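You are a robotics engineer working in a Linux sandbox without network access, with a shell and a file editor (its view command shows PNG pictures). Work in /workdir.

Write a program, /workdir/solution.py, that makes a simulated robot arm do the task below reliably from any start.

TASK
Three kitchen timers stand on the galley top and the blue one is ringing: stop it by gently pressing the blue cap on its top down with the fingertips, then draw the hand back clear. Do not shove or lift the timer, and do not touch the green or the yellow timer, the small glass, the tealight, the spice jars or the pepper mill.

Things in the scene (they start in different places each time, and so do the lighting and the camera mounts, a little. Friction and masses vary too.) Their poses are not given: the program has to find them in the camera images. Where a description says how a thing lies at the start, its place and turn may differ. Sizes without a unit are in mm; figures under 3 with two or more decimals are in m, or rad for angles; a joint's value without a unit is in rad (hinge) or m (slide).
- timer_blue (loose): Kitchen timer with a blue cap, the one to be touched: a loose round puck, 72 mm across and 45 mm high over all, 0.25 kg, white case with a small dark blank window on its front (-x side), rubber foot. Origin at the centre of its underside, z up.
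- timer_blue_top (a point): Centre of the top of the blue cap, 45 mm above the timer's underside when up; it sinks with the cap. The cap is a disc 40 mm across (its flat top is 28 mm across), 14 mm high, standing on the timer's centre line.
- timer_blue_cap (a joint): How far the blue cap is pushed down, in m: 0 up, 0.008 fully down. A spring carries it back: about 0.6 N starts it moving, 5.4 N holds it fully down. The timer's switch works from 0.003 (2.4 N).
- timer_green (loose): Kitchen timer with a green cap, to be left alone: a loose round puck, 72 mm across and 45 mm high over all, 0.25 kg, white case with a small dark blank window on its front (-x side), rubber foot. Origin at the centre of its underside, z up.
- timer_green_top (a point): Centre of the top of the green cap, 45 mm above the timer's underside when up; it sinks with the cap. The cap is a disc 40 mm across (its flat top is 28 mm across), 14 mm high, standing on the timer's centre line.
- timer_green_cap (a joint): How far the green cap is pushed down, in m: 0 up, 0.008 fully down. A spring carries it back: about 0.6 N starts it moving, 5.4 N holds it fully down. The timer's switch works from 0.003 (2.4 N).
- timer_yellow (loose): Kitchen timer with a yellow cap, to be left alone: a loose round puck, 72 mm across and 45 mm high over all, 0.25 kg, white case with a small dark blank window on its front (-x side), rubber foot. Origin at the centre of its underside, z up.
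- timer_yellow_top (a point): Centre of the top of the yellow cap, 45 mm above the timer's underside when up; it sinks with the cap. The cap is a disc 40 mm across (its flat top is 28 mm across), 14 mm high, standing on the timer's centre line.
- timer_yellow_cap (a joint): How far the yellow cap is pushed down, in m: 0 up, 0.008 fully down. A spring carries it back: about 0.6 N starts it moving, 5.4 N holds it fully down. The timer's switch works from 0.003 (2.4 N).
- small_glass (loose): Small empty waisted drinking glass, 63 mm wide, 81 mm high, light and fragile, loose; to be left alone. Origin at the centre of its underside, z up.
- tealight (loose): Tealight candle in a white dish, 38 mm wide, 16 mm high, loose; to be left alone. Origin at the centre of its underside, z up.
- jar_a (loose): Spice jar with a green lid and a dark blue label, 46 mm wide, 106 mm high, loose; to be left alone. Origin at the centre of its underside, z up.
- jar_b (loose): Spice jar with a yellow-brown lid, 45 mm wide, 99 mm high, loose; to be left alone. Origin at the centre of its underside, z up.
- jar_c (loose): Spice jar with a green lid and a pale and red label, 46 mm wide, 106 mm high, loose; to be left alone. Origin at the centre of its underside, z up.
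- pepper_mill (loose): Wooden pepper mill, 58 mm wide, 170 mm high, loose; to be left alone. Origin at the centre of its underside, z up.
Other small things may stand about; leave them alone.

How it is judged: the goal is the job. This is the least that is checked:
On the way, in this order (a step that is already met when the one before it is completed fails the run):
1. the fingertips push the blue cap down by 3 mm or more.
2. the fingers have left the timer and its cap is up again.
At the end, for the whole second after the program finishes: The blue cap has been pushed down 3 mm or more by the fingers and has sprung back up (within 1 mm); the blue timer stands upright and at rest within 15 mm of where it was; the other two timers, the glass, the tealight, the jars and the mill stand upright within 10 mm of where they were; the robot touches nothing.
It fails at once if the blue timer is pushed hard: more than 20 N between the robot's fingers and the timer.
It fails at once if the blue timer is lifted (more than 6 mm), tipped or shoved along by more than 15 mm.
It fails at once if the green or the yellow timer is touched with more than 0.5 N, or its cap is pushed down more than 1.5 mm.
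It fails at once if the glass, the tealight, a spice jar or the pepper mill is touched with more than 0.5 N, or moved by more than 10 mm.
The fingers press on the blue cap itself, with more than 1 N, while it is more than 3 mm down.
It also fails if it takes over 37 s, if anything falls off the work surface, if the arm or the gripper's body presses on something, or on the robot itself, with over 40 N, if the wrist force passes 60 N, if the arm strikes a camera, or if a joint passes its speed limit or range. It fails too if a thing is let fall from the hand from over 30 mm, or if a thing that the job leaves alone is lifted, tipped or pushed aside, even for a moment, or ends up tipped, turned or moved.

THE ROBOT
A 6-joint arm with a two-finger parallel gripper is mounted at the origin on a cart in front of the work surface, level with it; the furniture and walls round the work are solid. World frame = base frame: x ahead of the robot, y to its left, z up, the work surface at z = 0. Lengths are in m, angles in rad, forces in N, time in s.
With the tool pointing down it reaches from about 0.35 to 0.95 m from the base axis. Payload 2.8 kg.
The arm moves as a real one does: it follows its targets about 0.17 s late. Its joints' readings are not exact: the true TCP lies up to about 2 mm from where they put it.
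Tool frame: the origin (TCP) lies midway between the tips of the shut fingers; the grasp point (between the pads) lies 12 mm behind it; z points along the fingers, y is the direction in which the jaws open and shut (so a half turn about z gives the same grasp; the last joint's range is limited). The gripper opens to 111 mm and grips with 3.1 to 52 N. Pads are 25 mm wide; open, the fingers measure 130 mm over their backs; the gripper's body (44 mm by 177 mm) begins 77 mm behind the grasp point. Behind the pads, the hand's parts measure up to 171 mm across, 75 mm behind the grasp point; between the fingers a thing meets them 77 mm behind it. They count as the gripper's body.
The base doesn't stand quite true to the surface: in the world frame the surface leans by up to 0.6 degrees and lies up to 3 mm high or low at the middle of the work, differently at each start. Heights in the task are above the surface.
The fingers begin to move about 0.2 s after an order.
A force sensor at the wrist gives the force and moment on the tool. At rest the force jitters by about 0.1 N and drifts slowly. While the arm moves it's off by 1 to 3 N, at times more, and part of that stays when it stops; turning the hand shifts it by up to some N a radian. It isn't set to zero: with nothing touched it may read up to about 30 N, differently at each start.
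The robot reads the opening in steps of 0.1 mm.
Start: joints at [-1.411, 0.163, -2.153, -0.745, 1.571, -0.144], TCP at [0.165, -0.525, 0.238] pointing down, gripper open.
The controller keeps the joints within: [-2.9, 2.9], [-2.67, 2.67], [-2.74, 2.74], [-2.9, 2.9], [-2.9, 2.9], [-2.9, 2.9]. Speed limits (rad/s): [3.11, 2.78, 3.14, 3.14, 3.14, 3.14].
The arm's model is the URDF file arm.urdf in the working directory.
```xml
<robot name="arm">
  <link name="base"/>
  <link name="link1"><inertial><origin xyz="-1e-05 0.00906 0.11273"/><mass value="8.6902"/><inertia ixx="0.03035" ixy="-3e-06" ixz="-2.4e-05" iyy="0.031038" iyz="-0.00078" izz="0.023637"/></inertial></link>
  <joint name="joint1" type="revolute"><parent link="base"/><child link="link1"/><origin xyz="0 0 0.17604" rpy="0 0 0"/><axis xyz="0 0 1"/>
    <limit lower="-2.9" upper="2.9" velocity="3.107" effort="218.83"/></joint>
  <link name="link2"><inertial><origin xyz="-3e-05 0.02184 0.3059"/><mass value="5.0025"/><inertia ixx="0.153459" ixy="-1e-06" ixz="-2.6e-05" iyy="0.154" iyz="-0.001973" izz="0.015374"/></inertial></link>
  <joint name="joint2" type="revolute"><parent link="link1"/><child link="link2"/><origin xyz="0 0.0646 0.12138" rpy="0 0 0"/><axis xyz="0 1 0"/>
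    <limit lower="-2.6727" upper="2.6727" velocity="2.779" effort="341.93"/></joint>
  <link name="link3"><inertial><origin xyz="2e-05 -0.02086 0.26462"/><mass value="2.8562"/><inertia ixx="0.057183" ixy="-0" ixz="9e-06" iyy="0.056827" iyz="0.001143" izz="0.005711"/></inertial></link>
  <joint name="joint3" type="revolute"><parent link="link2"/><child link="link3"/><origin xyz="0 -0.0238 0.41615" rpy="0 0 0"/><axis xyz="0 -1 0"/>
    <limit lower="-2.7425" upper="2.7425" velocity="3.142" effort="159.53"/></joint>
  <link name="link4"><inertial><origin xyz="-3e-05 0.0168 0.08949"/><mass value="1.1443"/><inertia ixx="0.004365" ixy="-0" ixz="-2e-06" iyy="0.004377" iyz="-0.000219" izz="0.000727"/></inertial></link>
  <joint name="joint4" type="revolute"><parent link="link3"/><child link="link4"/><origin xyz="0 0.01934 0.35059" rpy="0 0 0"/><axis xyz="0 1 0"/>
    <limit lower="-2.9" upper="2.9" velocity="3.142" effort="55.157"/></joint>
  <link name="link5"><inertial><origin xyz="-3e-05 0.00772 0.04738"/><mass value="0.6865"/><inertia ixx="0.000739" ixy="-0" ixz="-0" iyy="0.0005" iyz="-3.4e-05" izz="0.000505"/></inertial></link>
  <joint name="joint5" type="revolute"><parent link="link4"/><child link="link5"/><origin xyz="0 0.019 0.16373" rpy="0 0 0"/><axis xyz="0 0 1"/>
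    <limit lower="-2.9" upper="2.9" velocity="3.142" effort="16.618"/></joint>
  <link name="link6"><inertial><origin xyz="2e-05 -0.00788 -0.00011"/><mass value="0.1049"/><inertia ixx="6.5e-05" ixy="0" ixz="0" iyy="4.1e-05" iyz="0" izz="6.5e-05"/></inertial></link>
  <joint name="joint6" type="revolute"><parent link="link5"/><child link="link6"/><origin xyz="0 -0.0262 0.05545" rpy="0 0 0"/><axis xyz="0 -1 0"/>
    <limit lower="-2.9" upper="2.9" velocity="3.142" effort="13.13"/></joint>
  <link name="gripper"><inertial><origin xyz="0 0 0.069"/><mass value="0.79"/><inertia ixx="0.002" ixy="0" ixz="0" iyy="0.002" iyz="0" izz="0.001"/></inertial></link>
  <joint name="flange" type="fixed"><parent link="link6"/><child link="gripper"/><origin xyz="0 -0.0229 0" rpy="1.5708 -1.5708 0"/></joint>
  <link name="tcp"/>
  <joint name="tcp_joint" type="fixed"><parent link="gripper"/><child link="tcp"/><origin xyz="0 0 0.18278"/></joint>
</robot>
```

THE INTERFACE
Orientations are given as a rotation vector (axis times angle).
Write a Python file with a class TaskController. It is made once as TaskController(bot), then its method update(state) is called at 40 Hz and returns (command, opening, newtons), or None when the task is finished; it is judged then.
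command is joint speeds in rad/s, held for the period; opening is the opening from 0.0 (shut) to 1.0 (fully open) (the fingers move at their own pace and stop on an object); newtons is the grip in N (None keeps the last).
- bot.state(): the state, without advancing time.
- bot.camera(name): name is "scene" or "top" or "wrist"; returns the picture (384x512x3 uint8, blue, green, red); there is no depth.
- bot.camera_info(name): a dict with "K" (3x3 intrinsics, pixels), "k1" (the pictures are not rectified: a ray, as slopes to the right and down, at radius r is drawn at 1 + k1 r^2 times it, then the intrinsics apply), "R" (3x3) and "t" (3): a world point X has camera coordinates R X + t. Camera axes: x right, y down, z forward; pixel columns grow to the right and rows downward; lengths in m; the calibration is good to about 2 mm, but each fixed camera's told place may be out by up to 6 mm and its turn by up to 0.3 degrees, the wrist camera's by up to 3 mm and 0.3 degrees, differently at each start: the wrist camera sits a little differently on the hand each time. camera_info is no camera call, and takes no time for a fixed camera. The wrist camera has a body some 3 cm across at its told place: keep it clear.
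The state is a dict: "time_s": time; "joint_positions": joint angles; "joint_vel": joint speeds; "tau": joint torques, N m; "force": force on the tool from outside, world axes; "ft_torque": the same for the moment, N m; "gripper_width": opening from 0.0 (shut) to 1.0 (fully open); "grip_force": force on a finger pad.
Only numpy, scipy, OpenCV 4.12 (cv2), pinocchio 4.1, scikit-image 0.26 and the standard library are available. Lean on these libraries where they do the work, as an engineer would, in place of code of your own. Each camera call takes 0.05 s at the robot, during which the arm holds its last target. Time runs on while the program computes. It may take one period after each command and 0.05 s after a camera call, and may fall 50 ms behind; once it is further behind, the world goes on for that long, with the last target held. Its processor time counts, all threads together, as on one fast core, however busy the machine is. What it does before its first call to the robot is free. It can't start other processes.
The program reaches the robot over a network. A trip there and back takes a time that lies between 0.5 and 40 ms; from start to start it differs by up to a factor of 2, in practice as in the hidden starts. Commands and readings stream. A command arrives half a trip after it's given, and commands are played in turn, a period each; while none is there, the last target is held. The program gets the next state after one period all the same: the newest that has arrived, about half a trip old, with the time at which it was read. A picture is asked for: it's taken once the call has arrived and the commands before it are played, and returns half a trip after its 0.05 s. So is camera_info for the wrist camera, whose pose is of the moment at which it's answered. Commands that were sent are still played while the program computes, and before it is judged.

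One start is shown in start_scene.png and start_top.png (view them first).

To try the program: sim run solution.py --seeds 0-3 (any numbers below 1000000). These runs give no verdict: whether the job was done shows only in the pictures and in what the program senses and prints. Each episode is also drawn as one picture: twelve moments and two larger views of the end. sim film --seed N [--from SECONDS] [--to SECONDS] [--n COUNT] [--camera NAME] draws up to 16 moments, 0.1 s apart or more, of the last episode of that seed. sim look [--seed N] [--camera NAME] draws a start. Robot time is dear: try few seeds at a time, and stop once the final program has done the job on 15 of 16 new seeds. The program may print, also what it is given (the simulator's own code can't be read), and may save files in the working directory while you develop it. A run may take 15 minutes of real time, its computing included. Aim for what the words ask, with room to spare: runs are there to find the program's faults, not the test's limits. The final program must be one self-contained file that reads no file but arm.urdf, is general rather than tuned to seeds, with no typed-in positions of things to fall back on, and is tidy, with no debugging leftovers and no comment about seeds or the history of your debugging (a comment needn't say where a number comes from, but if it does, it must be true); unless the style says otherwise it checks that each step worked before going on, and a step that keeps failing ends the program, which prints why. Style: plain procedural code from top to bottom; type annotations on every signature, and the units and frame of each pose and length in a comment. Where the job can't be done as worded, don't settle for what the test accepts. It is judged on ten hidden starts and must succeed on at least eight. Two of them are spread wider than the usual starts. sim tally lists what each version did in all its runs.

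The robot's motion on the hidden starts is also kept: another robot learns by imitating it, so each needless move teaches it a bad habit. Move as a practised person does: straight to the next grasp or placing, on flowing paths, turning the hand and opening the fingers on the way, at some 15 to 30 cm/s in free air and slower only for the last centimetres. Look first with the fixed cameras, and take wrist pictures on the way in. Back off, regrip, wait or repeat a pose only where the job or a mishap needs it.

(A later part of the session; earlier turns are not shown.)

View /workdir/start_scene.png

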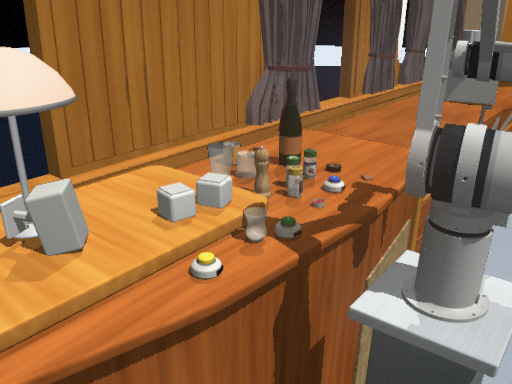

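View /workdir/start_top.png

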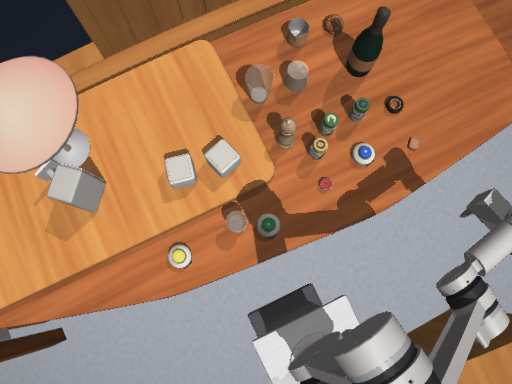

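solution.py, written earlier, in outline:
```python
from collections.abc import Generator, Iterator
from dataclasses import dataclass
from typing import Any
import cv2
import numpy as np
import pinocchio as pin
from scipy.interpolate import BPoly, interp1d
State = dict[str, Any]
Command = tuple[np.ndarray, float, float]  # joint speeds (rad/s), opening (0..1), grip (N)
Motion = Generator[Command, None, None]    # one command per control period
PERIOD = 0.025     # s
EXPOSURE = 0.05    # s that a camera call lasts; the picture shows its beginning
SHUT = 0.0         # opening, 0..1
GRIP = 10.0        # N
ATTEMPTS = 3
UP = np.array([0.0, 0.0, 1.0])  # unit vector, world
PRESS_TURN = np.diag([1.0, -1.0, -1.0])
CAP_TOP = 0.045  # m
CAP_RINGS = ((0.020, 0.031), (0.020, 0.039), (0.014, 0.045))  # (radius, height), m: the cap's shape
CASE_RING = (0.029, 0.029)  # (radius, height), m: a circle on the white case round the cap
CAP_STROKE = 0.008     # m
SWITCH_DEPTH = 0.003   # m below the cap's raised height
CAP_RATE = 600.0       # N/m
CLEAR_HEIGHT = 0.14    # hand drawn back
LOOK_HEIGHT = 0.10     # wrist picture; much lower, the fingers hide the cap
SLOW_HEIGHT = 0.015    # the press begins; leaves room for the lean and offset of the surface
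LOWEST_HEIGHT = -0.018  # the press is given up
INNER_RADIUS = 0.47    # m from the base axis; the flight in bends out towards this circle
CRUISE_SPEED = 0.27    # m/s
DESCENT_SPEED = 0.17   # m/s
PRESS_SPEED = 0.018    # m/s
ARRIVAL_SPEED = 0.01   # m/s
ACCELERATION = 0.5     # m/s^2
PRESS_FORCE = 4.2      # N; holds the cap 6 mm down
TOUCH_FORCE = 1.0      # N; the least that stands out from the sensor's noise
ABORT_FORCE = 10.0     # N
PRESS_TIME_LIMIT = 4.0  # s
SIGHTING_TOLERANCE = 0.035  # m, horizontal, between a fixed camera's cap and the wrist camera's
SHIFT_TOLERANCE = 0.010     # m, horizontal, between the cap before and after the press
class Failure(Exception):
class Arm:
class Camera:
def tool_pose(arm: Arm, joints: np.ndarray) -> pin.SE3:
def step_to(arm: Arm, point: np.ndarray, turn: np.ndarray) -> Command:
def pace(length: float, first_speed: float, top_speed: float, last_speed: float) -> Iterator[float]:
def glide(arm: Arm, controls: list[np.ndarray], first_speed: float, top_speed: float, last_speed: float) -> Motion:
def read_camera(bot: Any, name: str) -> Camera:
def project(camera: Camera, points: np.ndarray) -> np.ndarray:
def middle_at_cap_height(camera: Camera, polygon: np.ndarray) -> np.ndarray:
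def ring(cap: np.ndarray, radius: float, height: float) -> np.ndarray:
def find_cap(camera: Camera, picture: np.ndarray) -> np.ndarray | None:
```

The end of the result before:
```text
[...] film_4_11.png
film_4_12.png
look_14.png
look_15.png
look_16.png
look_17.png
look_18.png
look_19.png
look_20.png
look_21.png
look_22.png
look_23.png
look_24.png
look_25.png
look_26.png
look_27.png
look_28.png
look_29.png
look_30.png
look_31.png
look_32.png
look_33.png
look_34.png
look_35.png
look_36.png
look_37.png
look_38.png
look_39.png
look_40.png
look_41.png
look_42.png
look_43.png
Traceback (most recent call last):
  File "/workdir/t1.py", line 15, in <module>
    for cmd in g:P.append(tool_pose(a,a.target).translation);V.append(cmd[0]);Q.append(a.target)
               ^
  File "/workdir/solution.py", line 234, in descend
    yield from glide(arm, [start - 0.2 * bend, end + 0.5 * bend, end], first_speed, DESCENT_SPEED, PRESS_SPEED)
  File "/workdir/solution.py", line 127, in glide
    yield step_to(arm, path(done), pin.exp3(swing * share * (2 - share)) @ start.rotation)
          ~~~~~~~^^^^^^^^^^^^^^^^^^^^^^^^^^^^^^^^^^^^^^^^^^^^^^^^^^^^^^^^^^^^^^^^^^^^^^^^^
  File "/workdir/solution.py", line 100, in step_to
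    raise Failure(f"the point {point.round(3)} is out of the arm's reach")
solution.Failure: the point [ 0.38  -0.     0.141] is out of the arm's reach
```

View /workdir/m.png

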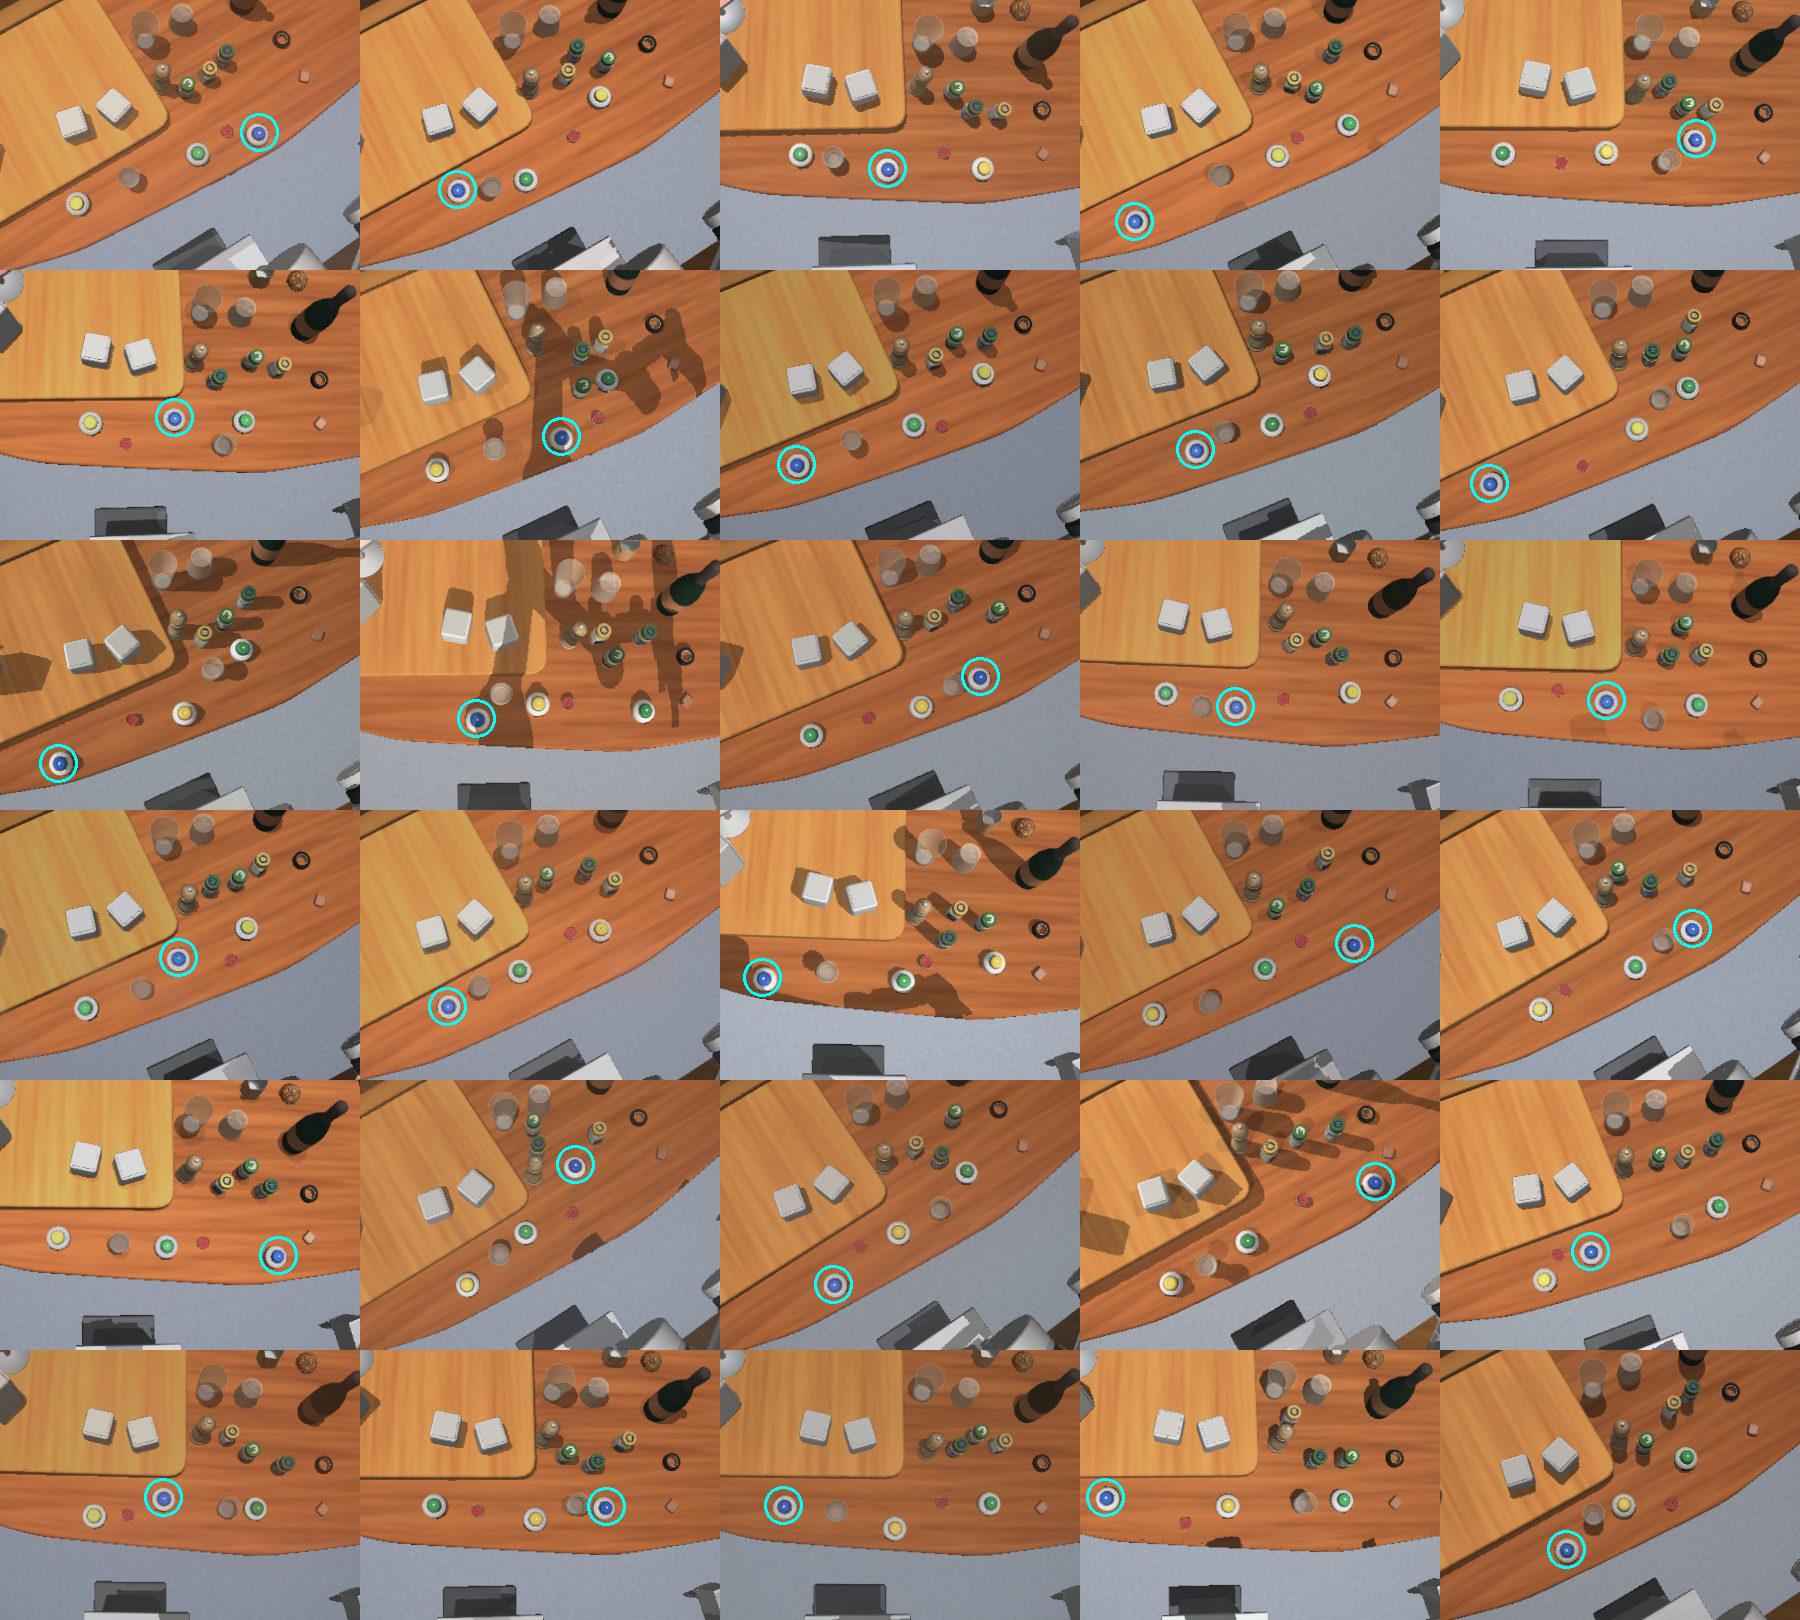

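```bash
cd /workdir; cat > t4.py <<'E'
from solution import *
import pickle,glob
np.set_printoptions(precision=3,suppress=True)
m=pin.buildModelFromUrdf('arm.urdf')
lo,hi=m.lowerPositionLimit.copy(),m.upperPositionLimit.copy();m.lowerPositionLimit=lo-1;m.upperPositionLimit=hi+1
for r in(.36,.38,.39,.40,.41,.42,.44):
  for z in(.238,.145,.035):
    a=Arm(None,m,m.createData(),np.array([0,0.163,-2.153,-0.745,1.571,-0.144]),[])
    for _ in range(100):step_to(a,np.array([r,0,z]),PRESS_TURN)
    print(r,z,a.target)
E
python3 t4.py
for s in 121 104 106 110 111 118; do sim look --seed $s --camera scene; done
python3 -c "
import cv2,numpy as np
ids=[121,104,106,110,111,118]
T=[cv2.resize(cv2.imread(f'pics/look_{s-86}.png')[90:250,240:400],None,fx=3,fy=3,interpolation=cv2.INTER_CUBIC) for s in ids]
S=[cv2.resize(cv2.imread(f'pics/look_{44+i}.png')[110:270,200:360],None,fx=3,fy=3,interpolation=cv2.INTER_CUBIC) for i in range(6)]
r=[np.hstack([T[i],S[i],T[i+1],S[i+1]]) for i in (0,2,4)]
a=np.vstack(r);cv2.imwrite('m.png',a);cv2.imwrite('w.png',cv2.cvtColor(a,cv2.COLOR_BGR2HSV)[...,1])
"
```

View /workdir/m.png

View /workdir/w.png

```text
0.36 0.238 [-0.222 -0.348 -2.593 -0.674  1.571 -0.222]
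0.36 0.145 [-0.222  0.073 -2.774 -1.277  1.571 -0.222]
0.36 0.035 [-0.222  0.882 -2.83  -2.141  1.571 -0.222]
0.38 0.238 [-0.21  -0.278 -2.556 -0.707  1.571 -0.21 ]
0.38 0.145 [-0.21   0.111 -2.722 -1.263  1.571 -0.21 ]
0.38 0.035 [-0.21   0.811 -2.77  -2.01   1.571 -0.21 ]
0.39 0.238 [-0.204 -0.245 -2.536 -0.721  1.571 -0.204]
0.39 0.145 [-0.204  0.129 -2.696 -1.255  1.571 -0.204]
0.39 0.035 [-0.204  0.784 -2.741 -1.955  1.571 -0.204]
0.4 0.238 [-0.199 -0.213 -2.516 -0.732  1.571 -0.199]
0.4 0.145 [-0.199  0.147 -2.67  -1.246  1.571 -0.199]
0.4 0.035 [-0.199  0.763 -2.712 -1.904  1.571 -0.199]
0.41 0.238 [-0.194 -0.182 -2.495 -0.742  1.571 -0.194]
0.41 0.145 [-0.194  0.164 -2.643 -1.236  1.571 -0.194]
0.41 0.035 [-0.194  0.746 -2.683 -1.858  1.571 -0.194]
0.42 0.238 [-0.19  -0.153 -2.473 -0.749  1.571 -0.19 ]
0.42 0.145 [-0.19   0.181 -2.616 -1.226  1.571 -0.19 ]
0.42 0.035 [-0.19   0.732 -2.654 -1.815  1.571 -0.19 ]
0.44 0.238 [-0.181 -0.097 -2.429 -0.761  1.571 -0.181]
0.44 0.145 [-0.181  0.213 -2.562 -1.204  1.571 -0.181]
0.44 0.035 [-0.181  0.711 -2.597 -1.737  1.571 -0.181]
picture: /workdir/pics/look_44.png
picture: /workdir/pics/look_45.png
picture: /workdir/pics/look_46.png
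picture: /workdir/pics/look_47.png
picture: /workdir/pics/look_48.png
picture: /workdir/pics/look_49.png
```

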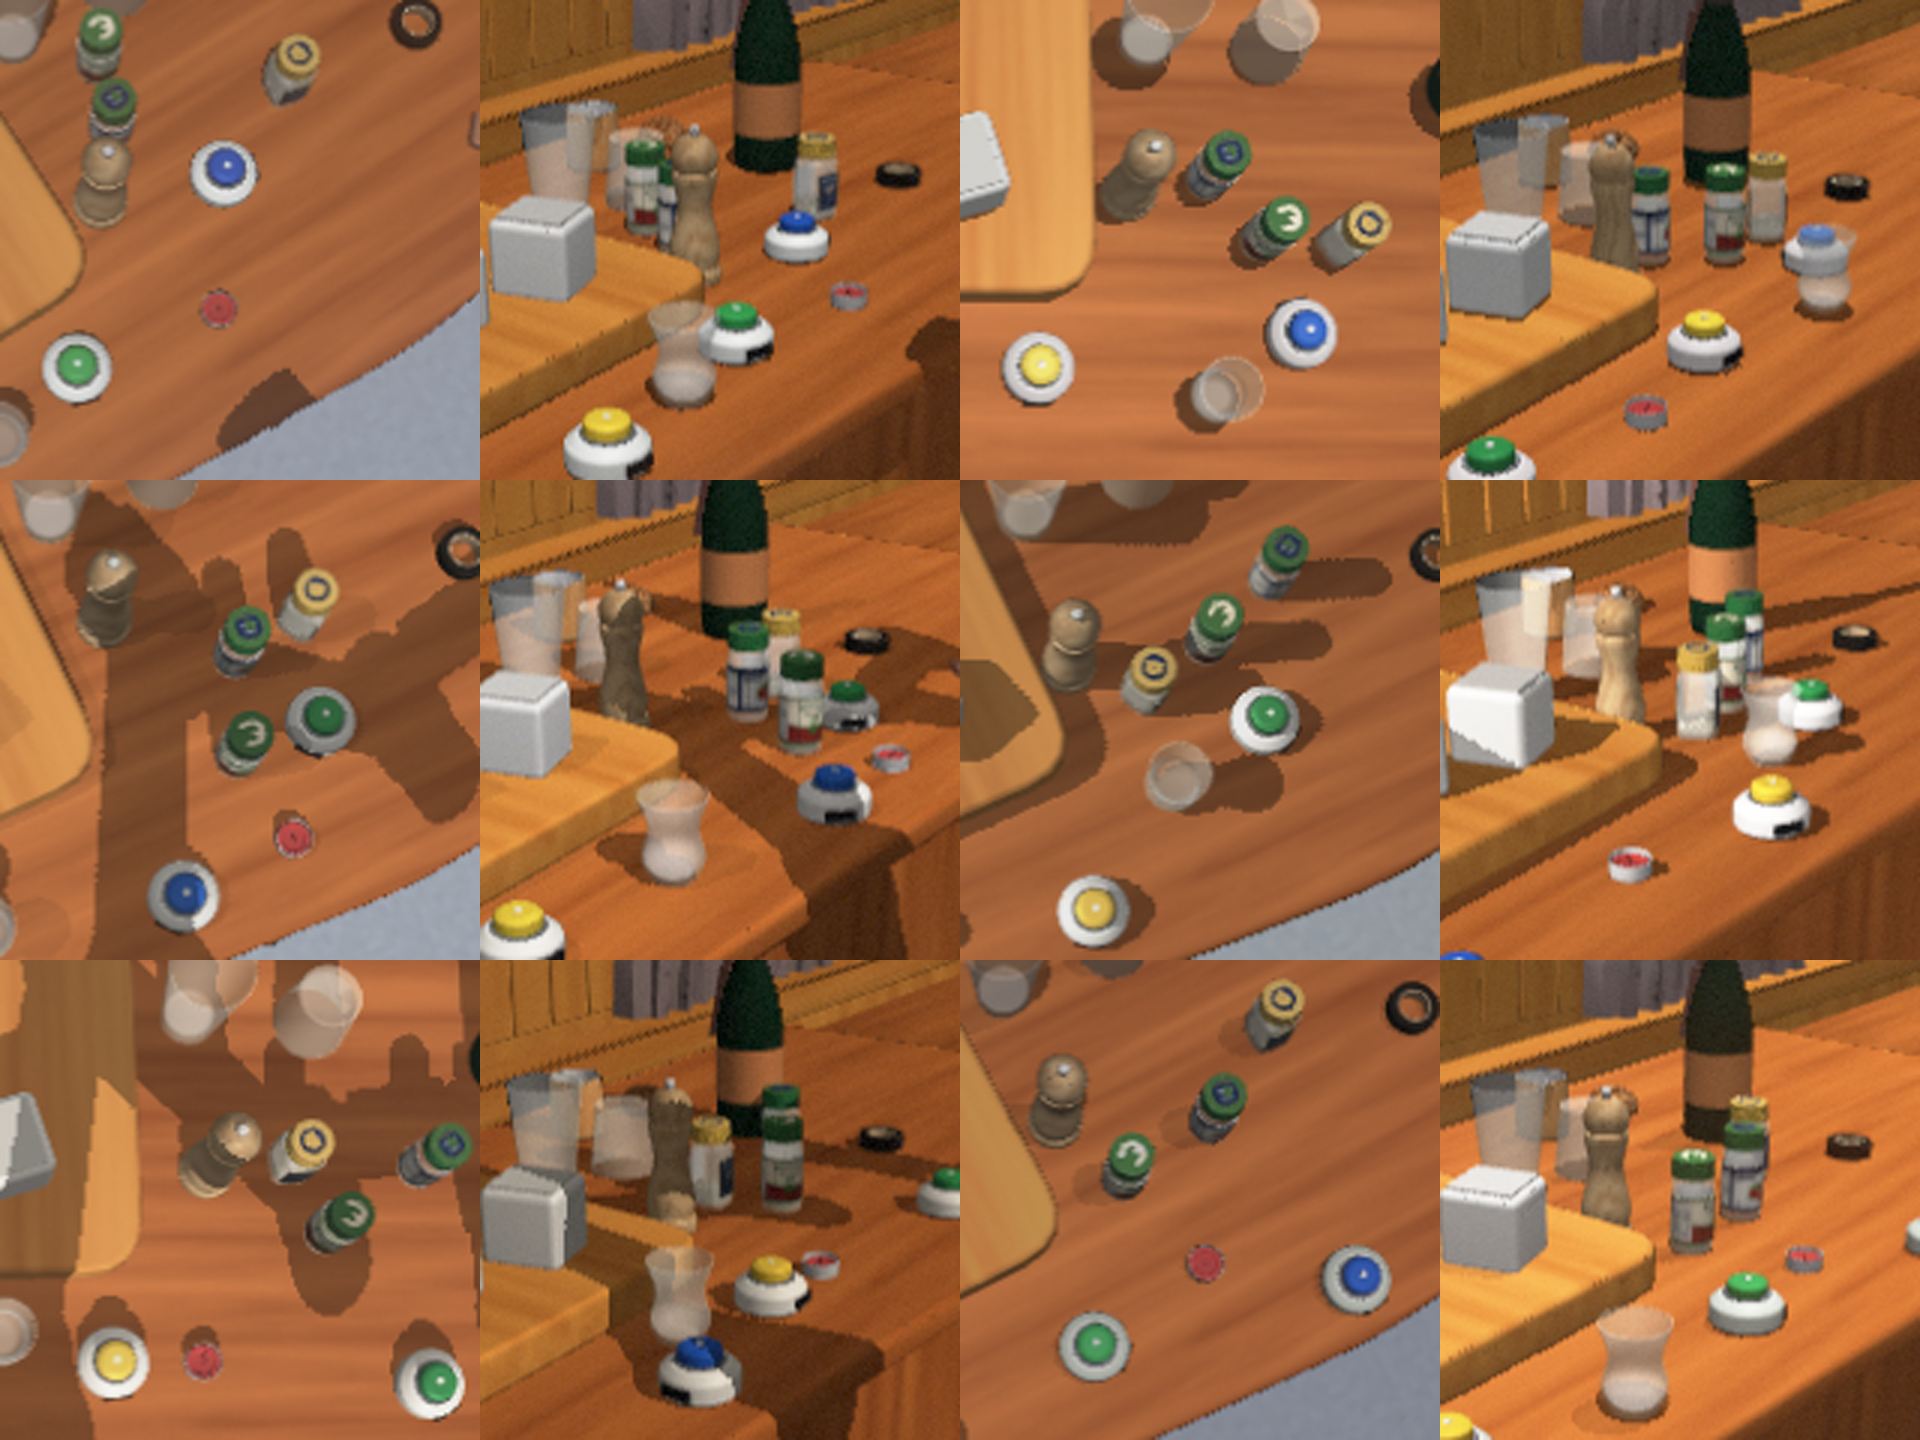

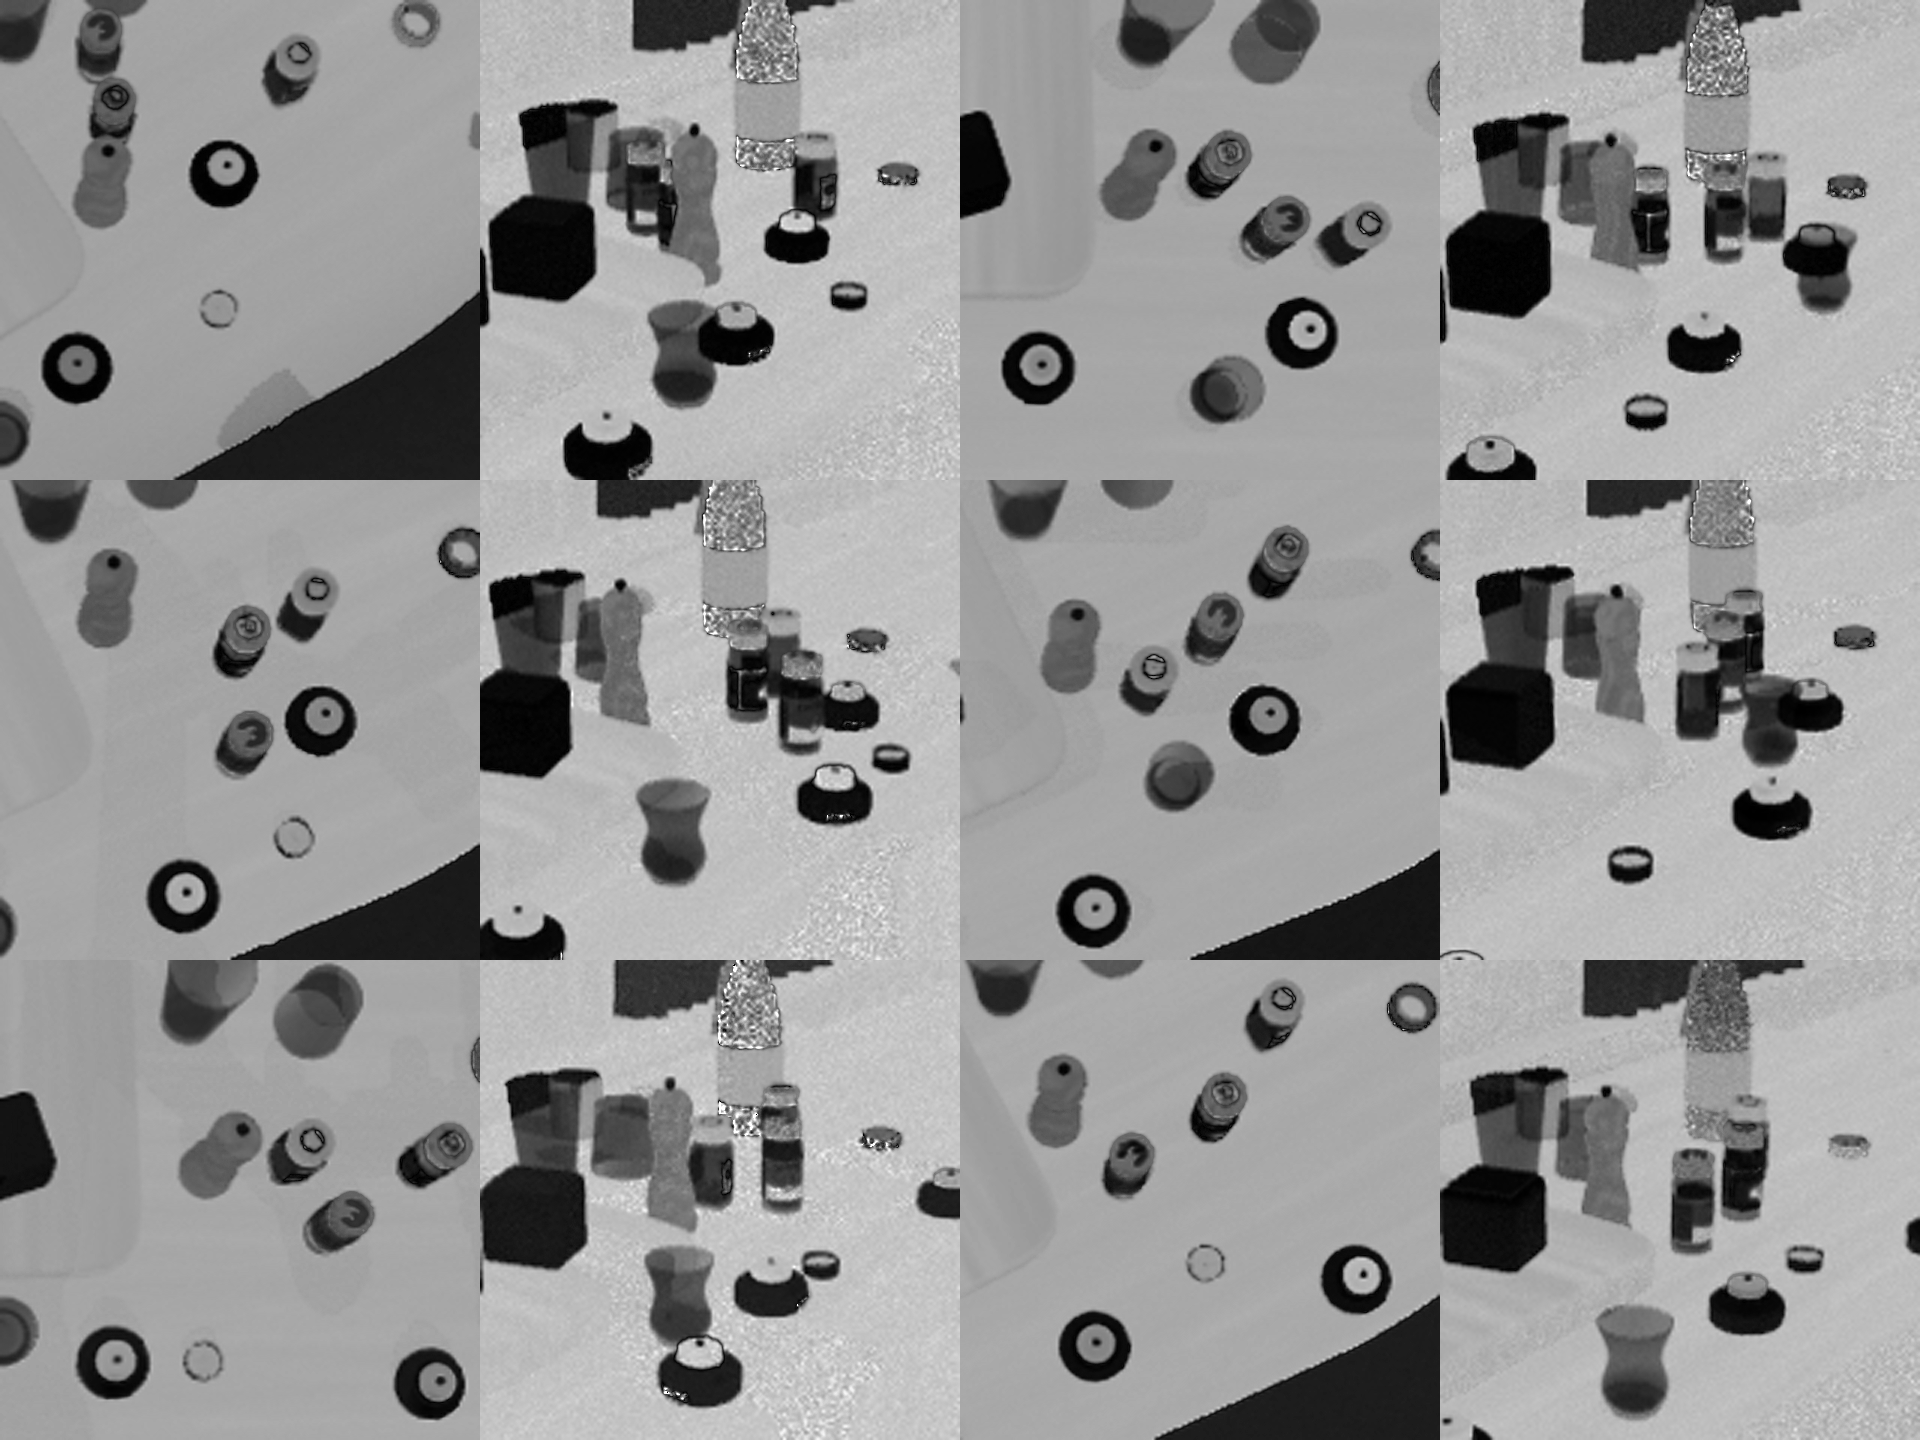

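```bash
cd /workdir; cat > t5.py <<'E'
import cv2,numpy as np,pickle,glob
pts={121:[(104,200),(104,170),(20,20)],104:[(170,195),(185,165),(275,392),(310,30)],106:[(105,135),(108,100)],110:[(110,185),(112,150),(222,300)],111:[(210,210),(228,180),(315,60)],118:[(97,160),(100,125)]}
for s,P in pts.items():
    h=cv2.cvtColor(cv2.imread(f'pics/look_{s-86}.png'),cv2.COLOR_BGR2HSV_FULL);c=h[90:250,240:400]
    print(s,np.median(c.reshape(-1,3),0),[c[y//3-1:y//3+2,x//3-1:x//3+2].reshape(-1,3).mean(0).round().tolist() for x,y in P])
o=[]
ims=[cv2.imread(f'pics/look_{i}.png') for i in range(14,42)]+[pickle.load(open(f,'rb'))['top'][0] for f in sorted(glob.glob('data/p_*'))]
for im in ims:
    h=cv2.cvtColor(cv2.GaussianBlur(im,(3,3),0),cv2.COLOR_BGR2HSV_FULL).astype(float)
    w=(h[...,0]<30)&(h[...,1]>100);H=np.percentile(h[w][:,0],25);S=np.median(h[w][:,1])
    m=(h[...,0]>H+3)&(h[...,0]<H+16)&(h[...,1]>.58*S)&(h[...,1]<.88*S)
    im=im.copy();im[m]=(255,255,0);o.append(im[30:300,100:460]);print(H,S,end='; ')
cv2.imwrite('m.png',np.vstack([np.hstack(o[i:i+5]) for i in range(0,30,5)]))
E
python3 t5.py
```

View /workdir/m.png

```text
121 [ 16. 161. 164.] [[23.0, 93.0, 123.0], [23.0, 96.0, 162.0], [19.0, 52.0, 160.0]]
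104 [ 17. 165. 183.] [[24.0, 81.0, 94.0], [23.0, 98.0, 132.0], [19.0, 71.0, 152.0], [20.0, 55.0, 170.0]]
106 [ 16. 164. 163.] [[24.0, 84.0, 79.0], [23.0, 98.0, 182.0]]
110 [ 17. 166. 156.] [[24.0, 89.0, 108.0], [23.0, 102.0, 156.0], [19.0, 61.0, 162.0]]
111 [ 16. 163. 166.] [[23.0, 92.0, 87.0], [23.0, 101.0, 179.0], [18.0, 73.0, 171.0]]
118 [ 16. 168. 159.] [[23.0, 90.0, 89.0], [22.0, 99.0, 157.0]]
16.0 161.0; 16.0 166.0; 16.0 160.0; 16.0 166.0; 16.0 164.0; 16.0 166.0; 16.0 164.0; 16.0 166.0; 16.0 165.0; 16.0 166.0; 16.0 164.0; 16.0 164.0; 16.0 167.0; 16.0 164.0; 16.0 165.0; 16.0 163.0; 16.0 162.0; 16.0 163.0; 16.0 167.0; 16.0 164.0; 16.0 166.0; 16.0 160.0; 16.0 163.0; 16.0 164.0; 16.0 166.0; 16.0 162.0; 16.0 167.0; 16.0 163.0; 16.0 164.0; 16.0 166.0;
```

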